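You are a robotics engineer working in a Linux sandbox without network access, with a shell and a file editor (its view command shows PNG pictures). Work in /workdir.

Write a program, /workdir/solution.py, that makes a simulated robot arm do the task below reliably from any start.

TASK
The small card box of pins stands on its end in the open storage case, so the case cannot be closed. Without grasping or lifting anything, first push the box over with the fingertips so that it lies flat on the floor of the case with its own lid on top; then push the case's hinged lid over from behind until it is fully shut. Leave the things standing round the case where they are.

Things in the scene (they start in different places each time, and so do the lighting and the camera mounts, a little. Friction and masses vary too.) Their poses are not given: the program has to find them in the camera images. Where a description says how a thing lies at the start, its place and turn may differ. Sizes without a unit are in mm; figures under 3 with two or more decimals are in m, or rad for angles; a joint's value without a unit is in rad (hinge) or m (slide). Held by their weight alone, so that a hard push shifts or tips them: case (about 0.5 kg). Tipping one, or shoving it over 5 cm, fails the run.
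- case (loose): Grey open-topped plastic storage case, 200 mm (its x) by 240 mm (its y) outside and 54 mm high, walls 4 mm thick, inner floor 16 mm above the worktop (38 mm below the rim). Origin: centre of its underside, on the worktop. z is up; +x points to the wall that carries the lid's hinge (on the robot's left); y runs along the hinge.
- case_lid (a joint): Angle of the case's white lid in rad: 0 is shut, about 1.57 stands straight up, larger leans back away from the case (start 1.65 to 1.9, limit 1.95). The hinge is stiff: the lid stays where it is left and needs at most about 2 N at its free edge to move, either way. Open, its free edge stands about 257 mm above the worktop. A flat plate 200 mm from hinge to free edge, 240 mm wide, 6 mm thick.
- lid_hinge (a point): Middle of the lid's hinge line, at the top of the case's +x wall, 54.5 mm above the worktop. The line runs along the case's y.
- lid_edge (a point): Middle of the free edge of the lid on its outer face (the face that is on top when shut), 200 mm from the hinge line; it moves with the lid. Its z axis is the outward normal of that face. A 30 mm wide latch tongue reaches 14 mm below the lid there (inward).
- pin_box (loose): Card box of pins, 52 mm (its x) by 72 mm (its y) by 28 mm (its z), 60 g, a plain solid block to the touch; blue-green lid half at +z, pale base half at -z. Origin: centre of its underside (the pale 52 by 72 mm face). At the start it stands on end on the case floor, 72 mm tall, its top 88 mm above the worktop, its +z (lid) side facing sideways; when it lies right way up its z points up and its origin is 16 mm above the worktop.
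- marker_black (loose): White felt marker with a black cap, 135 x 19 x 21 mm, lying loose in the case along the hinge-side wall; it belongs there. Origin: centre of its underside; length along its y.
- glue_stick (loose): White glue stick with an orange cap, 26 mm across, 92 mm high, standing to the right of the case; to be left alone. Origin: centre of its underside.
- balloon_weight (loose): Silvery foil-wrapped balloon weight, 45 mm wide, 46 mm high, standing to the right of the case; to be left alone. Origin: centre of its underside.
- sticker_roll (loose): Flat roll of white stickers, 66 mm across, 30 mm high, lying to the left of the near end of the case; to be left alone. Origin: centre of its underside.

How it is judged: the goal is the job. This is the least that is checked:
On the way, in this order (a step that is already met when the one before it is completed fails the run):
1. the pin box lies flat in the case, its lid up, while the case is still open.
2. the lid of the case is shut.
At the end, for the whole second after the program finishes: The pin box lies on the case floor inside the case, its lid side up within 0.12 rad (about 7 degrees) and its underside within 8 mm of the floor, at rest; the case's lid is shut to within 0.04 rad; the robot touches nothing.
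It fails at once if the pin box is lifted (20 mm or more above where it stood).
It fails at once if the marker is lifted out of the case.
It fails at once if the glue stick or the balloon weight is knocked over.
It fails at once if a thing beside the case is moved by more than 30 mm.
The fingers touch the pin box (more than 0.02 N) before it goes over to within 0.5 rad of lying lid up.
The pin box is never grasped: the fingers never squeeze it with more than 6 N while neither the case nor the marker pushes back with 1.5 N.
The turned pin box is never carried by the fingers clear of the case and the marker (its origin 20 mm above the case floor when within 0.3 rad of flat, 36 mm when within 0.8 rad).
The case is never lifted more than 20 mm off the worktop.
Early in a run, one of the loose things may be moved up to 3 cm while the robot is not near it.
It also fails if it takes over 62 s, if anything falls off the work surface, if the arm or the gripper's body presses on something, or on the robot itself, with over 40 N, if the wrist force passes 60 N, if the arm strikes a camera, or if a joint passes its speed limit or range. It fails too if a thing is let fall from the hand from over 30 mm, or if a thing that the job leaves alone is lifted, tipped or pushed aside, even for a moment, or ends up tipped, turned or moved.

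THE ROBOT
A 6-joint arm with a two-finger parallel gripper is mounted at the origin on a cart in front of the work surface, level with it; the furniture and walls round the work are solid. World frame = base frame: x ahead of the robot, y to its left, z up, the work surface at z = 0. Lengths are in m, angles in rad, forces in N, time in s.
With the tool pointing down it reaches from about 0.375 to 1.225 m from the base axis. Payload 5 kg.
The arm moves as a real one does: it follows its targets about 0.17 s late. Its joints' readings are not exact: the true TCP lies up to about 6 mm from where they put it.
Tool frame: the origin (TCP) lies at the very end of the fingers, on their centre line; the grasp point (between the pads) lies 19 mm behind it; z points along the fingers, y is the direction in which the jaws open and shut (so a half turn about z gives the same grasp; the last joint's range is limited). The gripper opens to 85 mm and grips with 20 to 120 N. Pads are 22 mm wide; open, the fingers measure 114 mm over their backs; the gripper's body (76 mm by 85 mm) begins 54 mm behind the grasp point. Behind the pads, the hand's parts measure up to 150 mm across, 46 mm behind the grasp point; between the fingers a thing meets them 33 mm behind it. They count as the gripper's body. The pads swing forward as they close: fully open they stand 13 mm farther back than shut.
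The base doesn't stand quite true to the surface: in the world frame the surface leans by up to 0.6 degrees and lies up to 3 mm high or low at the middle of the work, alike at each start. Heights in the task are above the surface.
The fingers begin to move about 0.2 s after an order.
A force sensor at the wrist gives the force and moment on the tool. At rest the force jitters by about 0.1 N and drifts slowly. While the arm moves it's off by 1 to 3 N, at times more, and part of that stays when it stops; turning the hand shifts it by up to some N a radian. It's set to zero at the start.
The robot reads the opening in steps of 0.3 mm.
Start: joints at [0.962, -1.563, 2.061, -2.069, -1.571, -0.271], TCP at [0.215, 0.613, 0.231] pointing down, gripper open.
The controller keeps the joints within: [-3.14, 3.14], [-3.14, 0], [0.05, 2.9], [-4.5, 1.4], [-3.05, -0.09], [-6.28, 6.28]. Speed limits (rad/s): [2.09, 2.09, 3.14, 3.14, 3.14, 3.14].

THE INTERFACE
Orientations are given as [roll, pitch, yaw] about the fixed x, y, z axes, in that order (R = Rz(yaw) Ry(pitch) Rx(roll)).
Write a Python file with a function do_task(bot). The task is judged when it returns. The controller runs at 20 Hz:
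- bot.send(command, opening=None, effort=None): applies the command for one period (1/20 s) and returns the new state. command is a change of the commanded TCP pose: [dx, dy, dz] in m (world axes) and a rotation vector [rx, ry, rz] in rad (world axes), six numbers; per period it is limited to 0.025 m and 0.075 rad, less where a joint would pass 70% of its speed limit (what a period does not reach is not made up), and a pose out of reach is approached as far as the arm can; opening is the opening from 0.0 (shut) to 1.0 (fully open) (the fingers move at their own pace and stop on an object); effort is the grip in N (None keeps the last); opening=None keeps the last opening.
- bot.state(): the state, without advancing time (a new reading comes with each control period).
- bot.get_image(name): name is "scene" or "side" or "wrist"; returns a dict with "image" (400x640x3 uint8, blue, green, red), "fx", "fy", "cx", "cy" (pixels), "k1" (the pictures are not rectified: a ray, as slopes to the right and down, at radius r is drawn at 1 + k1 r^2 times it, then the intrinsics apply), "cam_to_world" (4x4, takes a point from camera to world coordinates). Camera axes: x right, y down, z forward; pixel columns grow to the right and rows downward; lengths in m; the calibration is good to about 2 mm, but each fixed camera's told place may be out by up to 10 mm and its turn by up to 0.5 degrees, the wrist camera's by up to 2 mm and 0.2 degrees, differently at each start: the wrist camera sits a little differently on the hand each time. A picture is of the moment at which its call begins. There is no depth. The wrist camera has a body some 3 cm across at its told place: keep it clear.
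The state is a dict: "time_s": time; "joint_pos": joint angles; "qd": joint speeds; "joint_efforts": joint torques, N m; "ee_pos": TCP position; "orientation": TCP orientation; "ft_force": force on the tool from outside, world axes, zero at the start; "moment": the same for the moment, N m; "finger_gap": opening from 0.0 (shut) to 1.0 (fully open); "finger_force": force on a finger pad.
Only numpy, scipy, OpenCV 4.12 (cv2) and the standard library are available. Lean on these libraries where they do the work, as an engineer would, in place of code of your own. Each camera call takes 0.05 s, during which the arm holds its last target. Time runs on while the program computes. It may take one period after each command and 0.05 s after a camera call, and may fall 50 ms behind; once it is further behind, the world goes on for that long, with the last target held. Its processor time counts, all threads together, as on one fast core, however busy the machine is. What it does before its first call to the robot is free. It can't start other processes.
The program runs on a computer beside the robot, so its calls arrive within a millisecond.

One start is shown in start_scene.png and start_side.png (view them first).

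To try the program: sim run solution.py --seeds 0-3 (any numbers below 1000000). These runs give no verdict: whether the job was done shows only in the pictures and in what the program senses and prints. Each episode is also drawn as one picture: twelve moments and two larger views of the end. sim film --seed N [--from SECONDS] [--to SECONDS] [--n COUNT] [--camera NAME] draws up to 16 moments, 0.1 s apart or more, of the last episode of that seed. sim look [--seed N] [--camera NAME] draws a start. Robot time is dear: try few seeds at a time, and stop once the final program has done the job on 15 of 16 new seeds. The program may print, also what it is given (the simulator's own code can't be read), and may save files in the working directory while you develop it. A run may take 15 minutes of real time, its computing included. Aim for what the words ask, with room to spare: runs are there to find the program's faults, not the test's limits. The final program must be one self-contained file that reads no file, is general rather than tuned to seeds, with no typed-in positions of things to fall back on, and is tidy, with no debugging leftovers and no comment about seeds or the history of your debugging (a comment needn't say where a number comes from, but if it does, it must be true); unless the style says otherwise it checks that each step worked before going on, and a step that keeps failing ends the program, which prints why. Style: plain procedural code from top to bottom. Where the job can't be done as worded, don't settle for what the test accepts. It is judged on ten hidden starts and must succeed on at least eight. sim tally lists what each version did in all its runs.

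View /workdir/start_scene.png

View /workdir/start_side.png

```bash
cd /workdir; ls -la; sim --help; sim run --help; sim look --help; sim film --help; nproc; python3 -V
```

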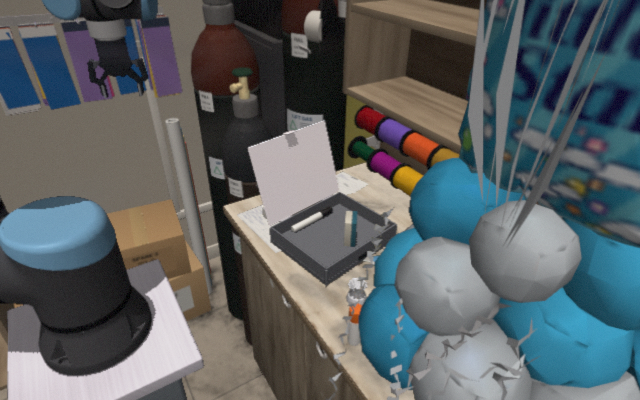

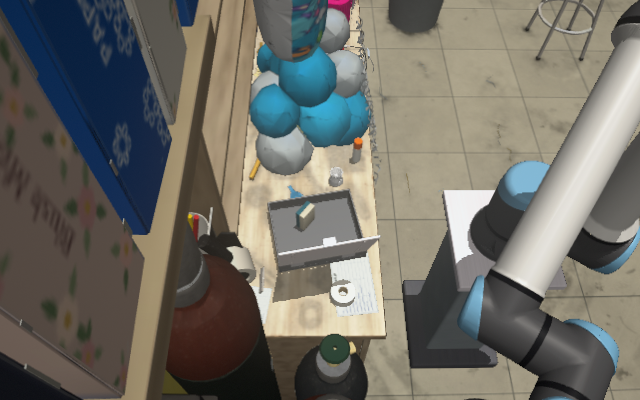

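```text
total 720
drwxr-xr-x  3 agent agent   4096 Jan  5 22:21 .
drwxr-xr-x 23 root  root    4096 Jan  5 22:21 ..
drwxr-xr-x  2 agent agent   4096 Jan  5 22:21 pics
-rw-r--r--  1 agent agent 416397 Jan  1  1970 start_scene.png
-rw-r--r--  1 agent agent 306132 Jan  1  1970 start_side.png
usage: sim [-h] {run,look,film,tally} ...

positional arguments:
  {run,look,film,tally}

options:
  -h, --help            show this help message and exit
usage: sim run [-h] [--seeds SEEDS] [--film] program

positional arguments:
  program

options:
  -h, --help     show this help message and exit
  --seeds SEEDS
  --film
usage: sim look [-h] [--seed SEED] [--camera CAMERA]

options:
  -h, --help       show this help message and exit
  --seed SEED
  --camera CAMERA
usage: sim film [-h] [--seed SEED] [--from START] [--to STOP] [--n N]
                [--camera CAMERA]

options:
  -h, --help       show this help message and exit
  --seed SEED
  --from START
  --to STOP
  --n N
  --camera CAMERA
4
Python 3.13.15
```

```bash
cd /workdir; mkdir -p d; cat > p0.py <<'E'
import numpy as np, cv2, pickle, time
def do_task(bot):
    np.set_printoptions(precision=4,suppress=True)
    s=bot.state(); print(s)
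    o={}
    for n in ("scene","side","wrist"):
        im=bot.get_image(n); o[n]=im
        print(n,{k:v for k,v in im.items() if k!='image'})
    pickle.dump((s,o),open('d/p0_%d.pkl'%int(abs(o['scene']['cam_to_world'][0][3])*1e6),'wb'))
E
sim run p0.py --seeds 0; ls d pics; for s in 1 2 3 4 5 6; do sim look --seed $s --camera side; done; sim look --seed 0 --camera wrist
```

```text
seed 0: ran (1.45 s)
  peaks (forces smoothed over 0.04 s; joint_speed as a share of its limit): {'wrist_N': 0.02, 'joint_speed': 0.0}
  printed:
    {'time_s': 0.0, 'joint_pos': array([ 0.962 , -1.5633,  2.0612, -2.0688, -1.5708, -0.2711]), 'qd': array([ 0.0007, -0.0002, -0.0009, -0.0004,  0.0005, -0.0003]), 'joint_efforts': array([ -0.2316, -41.6955, -41.4267,  -4.1155,  -0.0155,   0.0067]), 'ee_pos': array([0.2154, 0.6133, 0.2313]), 'orientation': array([ 3.1416, -0.0001,  1.233 ]), 'ft_force': array([0., 0., 0.]), 'moment': array([-0.0001, -0.001 ,  0.0006]), 'finger_force': 0.0, 'finger_gap': 1.0002810304449647}
    scene {'fx': 422.14925933855005, 'fy': 422.14925933855005, 'cx': 320.8427627183717, 'cy': 194.51532204260965, 'k1': 0.026845928353623212, 'cam_to_world': array([[ 0.8186, -0.32  ,  0.477 ,  0.0569],
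           [-0.5734, -0.4052,  0.712 , -0.6987],
           [-0.0346, -0.8564, -0.5152,  0.65  ],
           [ 0.    ,  0.    ,  0.    ,  1.    ]])}
    side {'fx': 514.3194596916284, 'fy': 514.3194596916284, 'cx': 315.7736555234017, 'cy': 194.78251895728954, 'k1': -0.061762456848456763, 'cam_to_world': array([[-0.9998,  0.017 , -0.0133,  0.5275],
           [ 0.0215,  0.8252, -0.5645,  0.723 ],
           [ 0.0013, -0.5647, -0.8253,  1.2501],
           [ 0.    ,  0.    ,  0.    ,  1.    ]])}
    wrist {'fx': 292.40288147791136, 'fy': 292.40288147791136, 'cx': 322.4686523712687, 'cy': 200.77709256290484, 'k1': 0.004483393799623889, 'cam_to_world': array([[ 0.9439, -0.3157, -0.097 ,  0.2412],
           [-0.3303, -0.9019, -0.2784,  0.6857],
           [ 0.0004,  0.2949, -0.9555,  0.3739],
           [ 0.    ,  0.    ,  0.    ,  1.    ]])}
1 run
d:
p0_56892.pkl

pics:
picture: /workdir/pics/look_1.png
picture: /workdir/pics/look_2.png
picture: /workdir/pics/look_3.png
picture: /workdir/pics/look_4.png
picture: /workdir/pics/look_5.png
picture: /workdir/pics/look_6.png
picture: /workdir/pics/look_7.png
```

```bash
cd /workdir; python3 -c "
import cv2,numpy as np
I=[cv2.imread(f'pics/look_{i}.png') for i in range(1,7)]
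print(I[0].shape)
I=[cv2.resize(i[120:350,220:420],None,fx=2.5,fy=2.5,interpolation=cv2.INTER_CUBIC) for i in I]
cv2.imwrite('d/m.png',np.vstack([np.hstack(I[:3]),np.hstack(I[3:])]))
"
```

View /workdir/d/m.png

View /workdir/pics/look_7.png

```text
(400, 640, 3)
```

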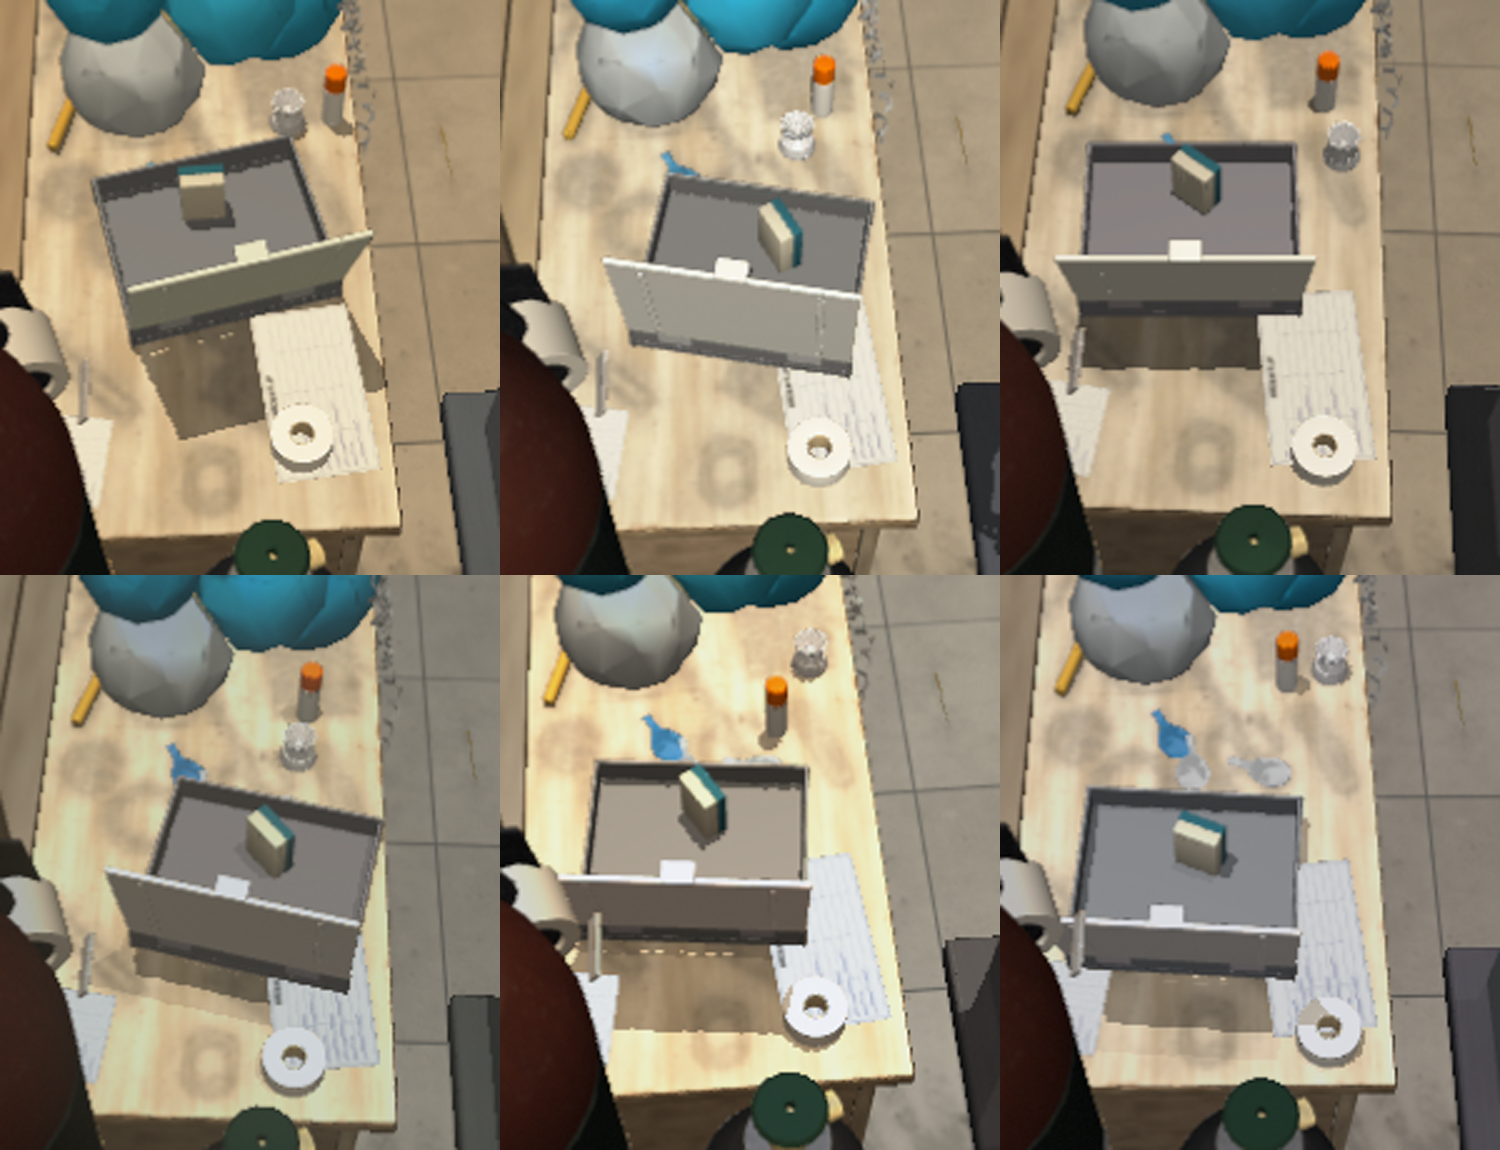

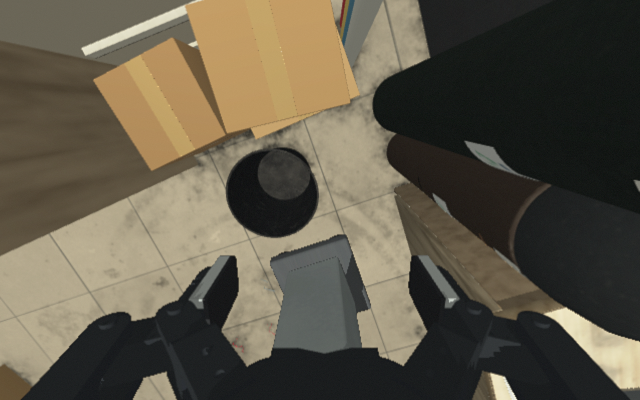

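```bash
cd /workdir; python3 -c "
import cv2,numpy as np,pickle
s,o=pickle.load(open('d/p0_56892.pkl','rb'))
for n in ('scene','side'): cv2.imwrite(f'd/{n}.png',cv2.resize(np.uint8(255*(o[n]['image']/255)**0.7),None,fx=2.5,fy=2.5,interpolation=cv2.INTER_CUBIC))
"
```

View /workdir/d/scene.png

View /workdir/d/side.png

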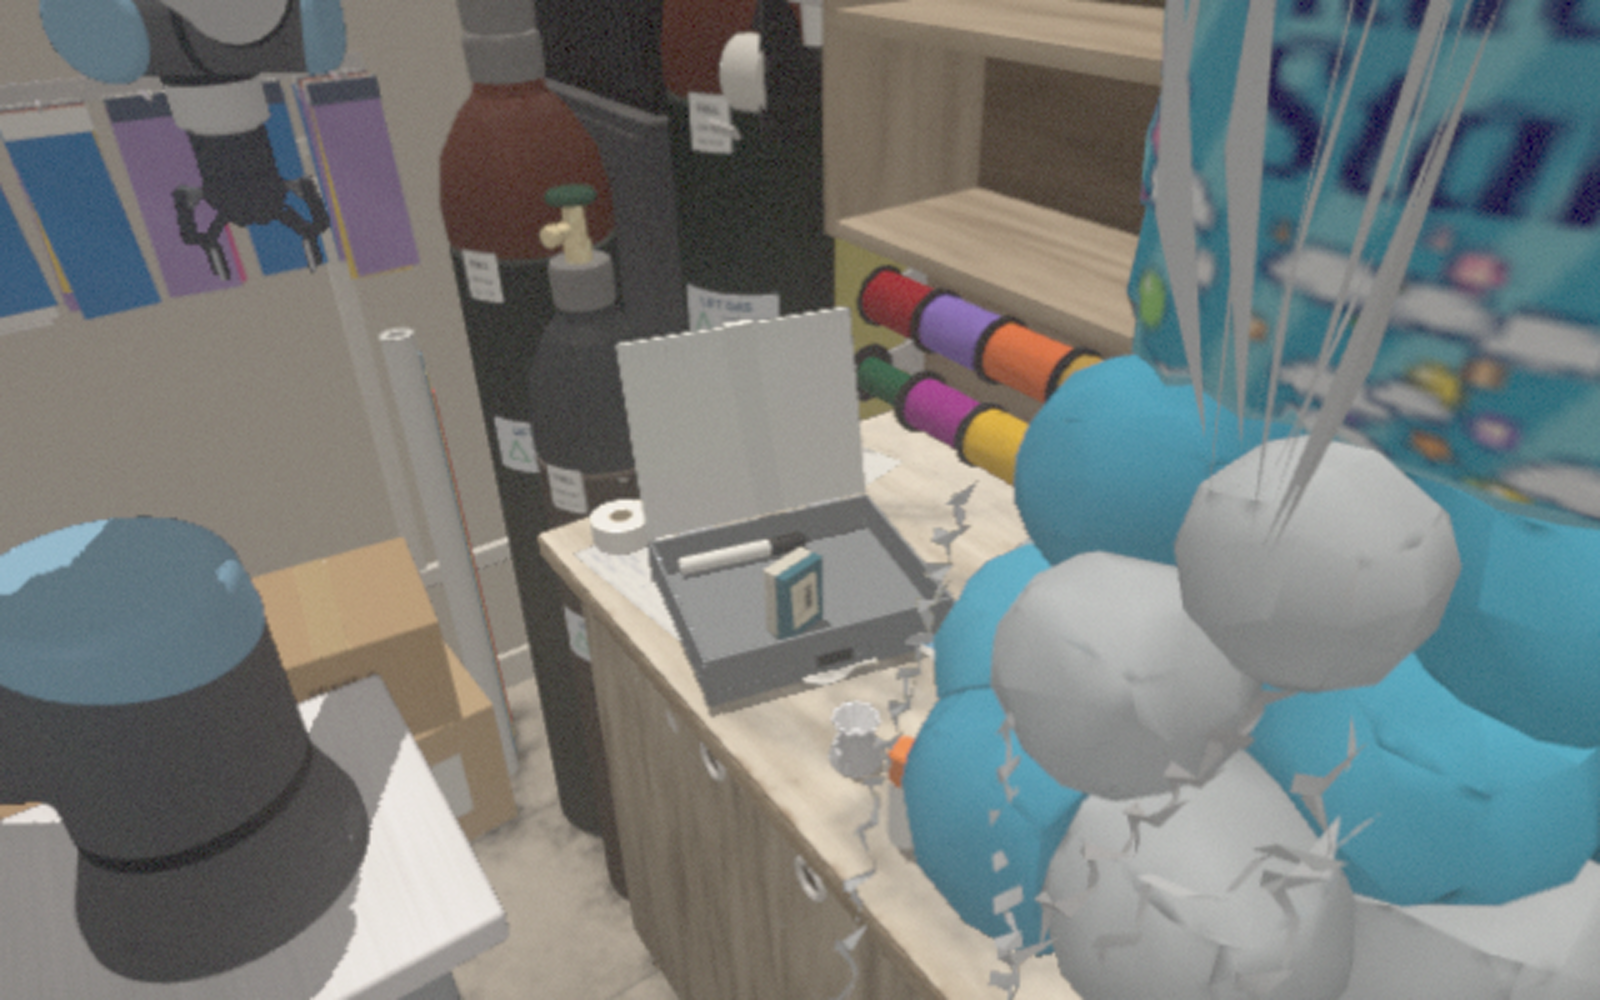

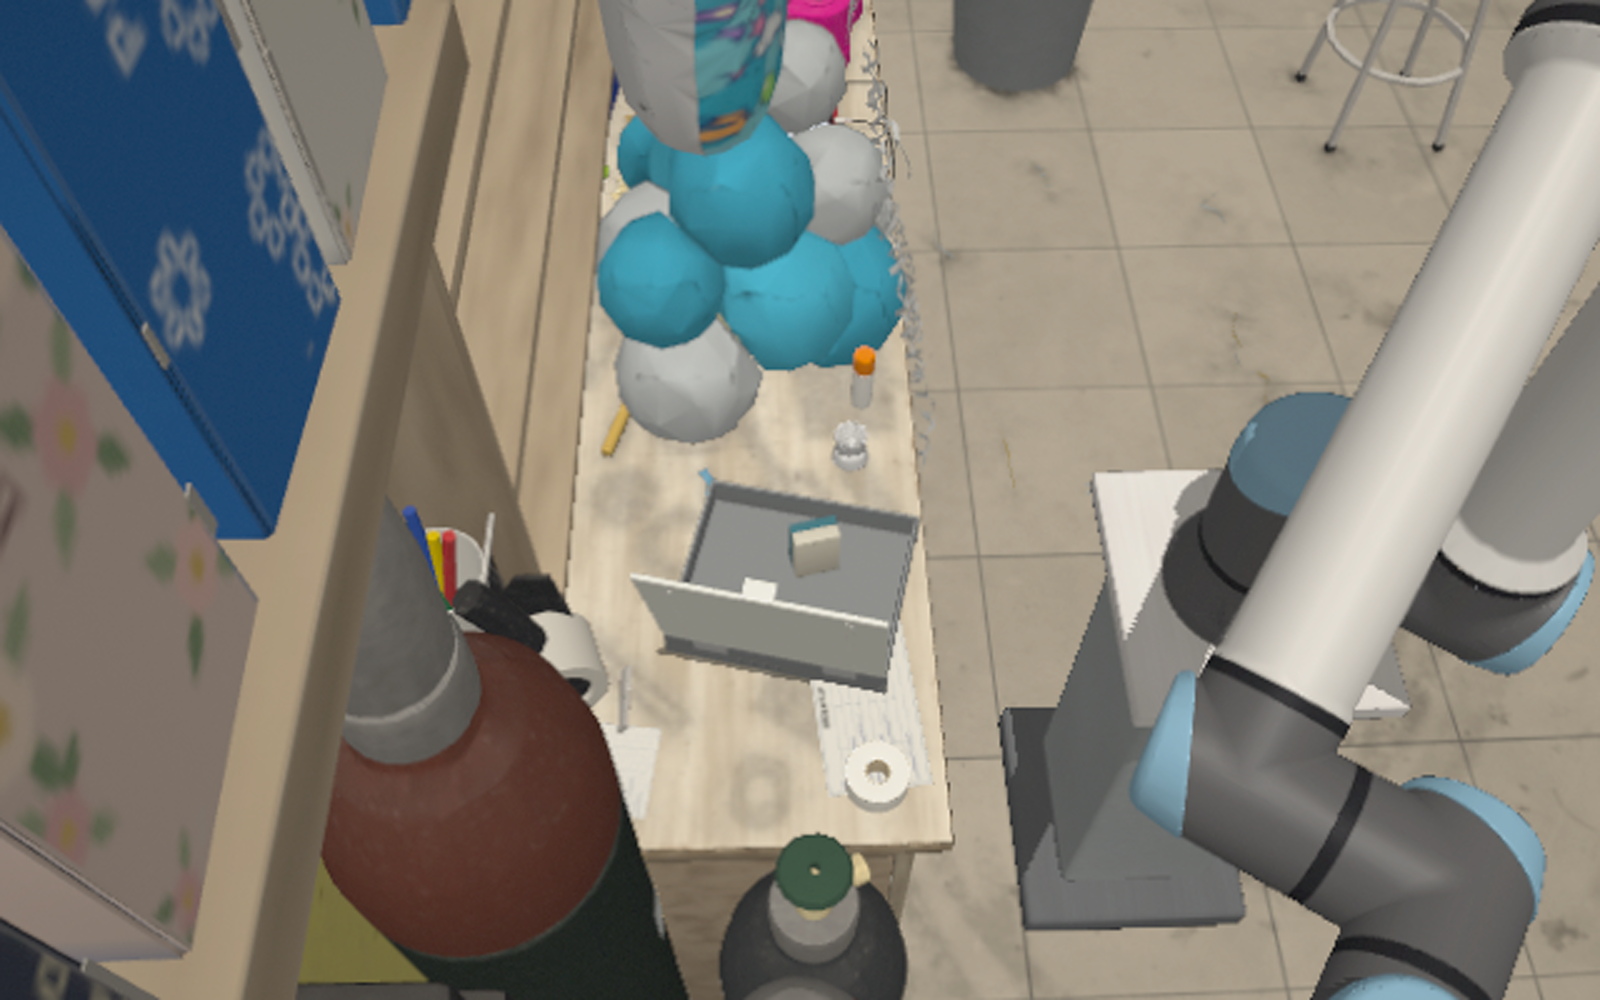

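```bash
cd /workdir; cat > t.py <<'E'
import cv2,numpy as np,pickle
np.set_printoptions(precision=3,suppress=True)
s,o=pickle.load(open('d/p0_56892.pkl','rb'))
def ray(c,u,v):
    u=u/2.5-.3;v=v/2.5-.3
    K=np.array([[c['fx'],0,c['cx']],[0,c['fy'],c['cy']],[0,0,1]])
    p=cv2.undistortPoints(np.array([[[u,v]]]),K,np.array([c['k1'],0,0,0])).ravel()
    T=c['cam_to_world'];d=T[:3,:3]@[*p,1];return T[:3,3],d/np.linalg.norm(d)
def tri(a,b):
    p,d=ray(o['scene'],*a);q,e=ray(o['side'],*b)
    t=np.linalg.lstsq(np.c_[d,-e],q-p,rcond=None)[0];A=p+t[0]*d;B=q+t[1]*e
    return (A+B)/2,round(np.linalg.norm(A-B),3),t
def pl(n,u,v,z):
    p,d=ray(o[n],u,v);return p+d*(z-p[2])/d[2]
for n,a,b in [('valve',(570,192),(815,870)),('tape',(742,72),(570,660)),('lidc1',(620,345),(888,625)),('lidc2',(846,310),(633,577)),('tablecorner',(541,537),(951,845)),('blueball',(1130,470),(661,279)),('greyball',(1315,565),(830,182)),('ball',(1130,675),(830,182)),('foil',(1140,360),(705,152)),('box',(795,560),(815,530))]: print(n,*tri(a,b))
for p in [(712,483),(917,520)]: print(pl('side',*p,.054))
for p in [(570,560),(640,848),(690,440),(790,368)]: print(pl('side',*p,0))
print(pl('side',688,375,.08),pl('side',661,279,.2),pl('side',785,300,.15),pl('side',740,190,.3))
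for z in (.4,.5,.6):print(z,pl('side',470,800,z),pl('side',620,800,z),pl('side',480,635,z))
E
python3 t.py
```

```text
valve [0.508 0.427 0.332] 0.012 [1.254 0.965]
tape [0.674 0.314 0.449] 0.009 [1.203 0.911]
lidc1 [0.435 0.183 0.249] 0.014 [1.04  1.141]
lidc2 [0.662 0.125 0.243] 0.015 [1.1   1.179]
tablecorner [ 0.361  0.299 -0.003] 0.01 [1.231 1.333]
blueball [ 0.65  -0.256  0.231] 0.012 [0.85  1.419]
greyball [ 0.5   -0.43   0.273] 0.134 [0.637 1.51 ]
ball [ 0.463 -0.41   0.23 ] 0.019 [0.652 1.526]
foil [ 0.59  -0.303  0.36 ] 0.003 [0.725 1.359]
box [ 0.49  -0.022  0.086] 0.015 [0.982 1.382]
[ 0.596 -0.103  0.054]
[ 0.369 -0.049  0.054]
[ 0.76  -0.038  0.   ]
[0.666 0.298 0.   ]
[ 0.627 -0.204  0.   ]
[ 0.504 -0.315  0.   ]
[ 0.625 -0.24   0.08 ] [ 0.649 -0.28   0.2  ] [ 0.51  -0.292  0.15 ] [ 0.558 -0.313  0.3  ]
0.4 [0.741 0.398 0.4  ] [0.637 0.4   0.4  ] [0.748 0.27  0.4  ]
0.5 [0.716 0.437 0.5  ] [0.624 0.438 0.5  ] [0.722 0.323 0.5  ]
0.6 [0.691 0.475 0.6  ] [0.611 0.476 0.6  ] [0.696 0.376 0.6  ]
```

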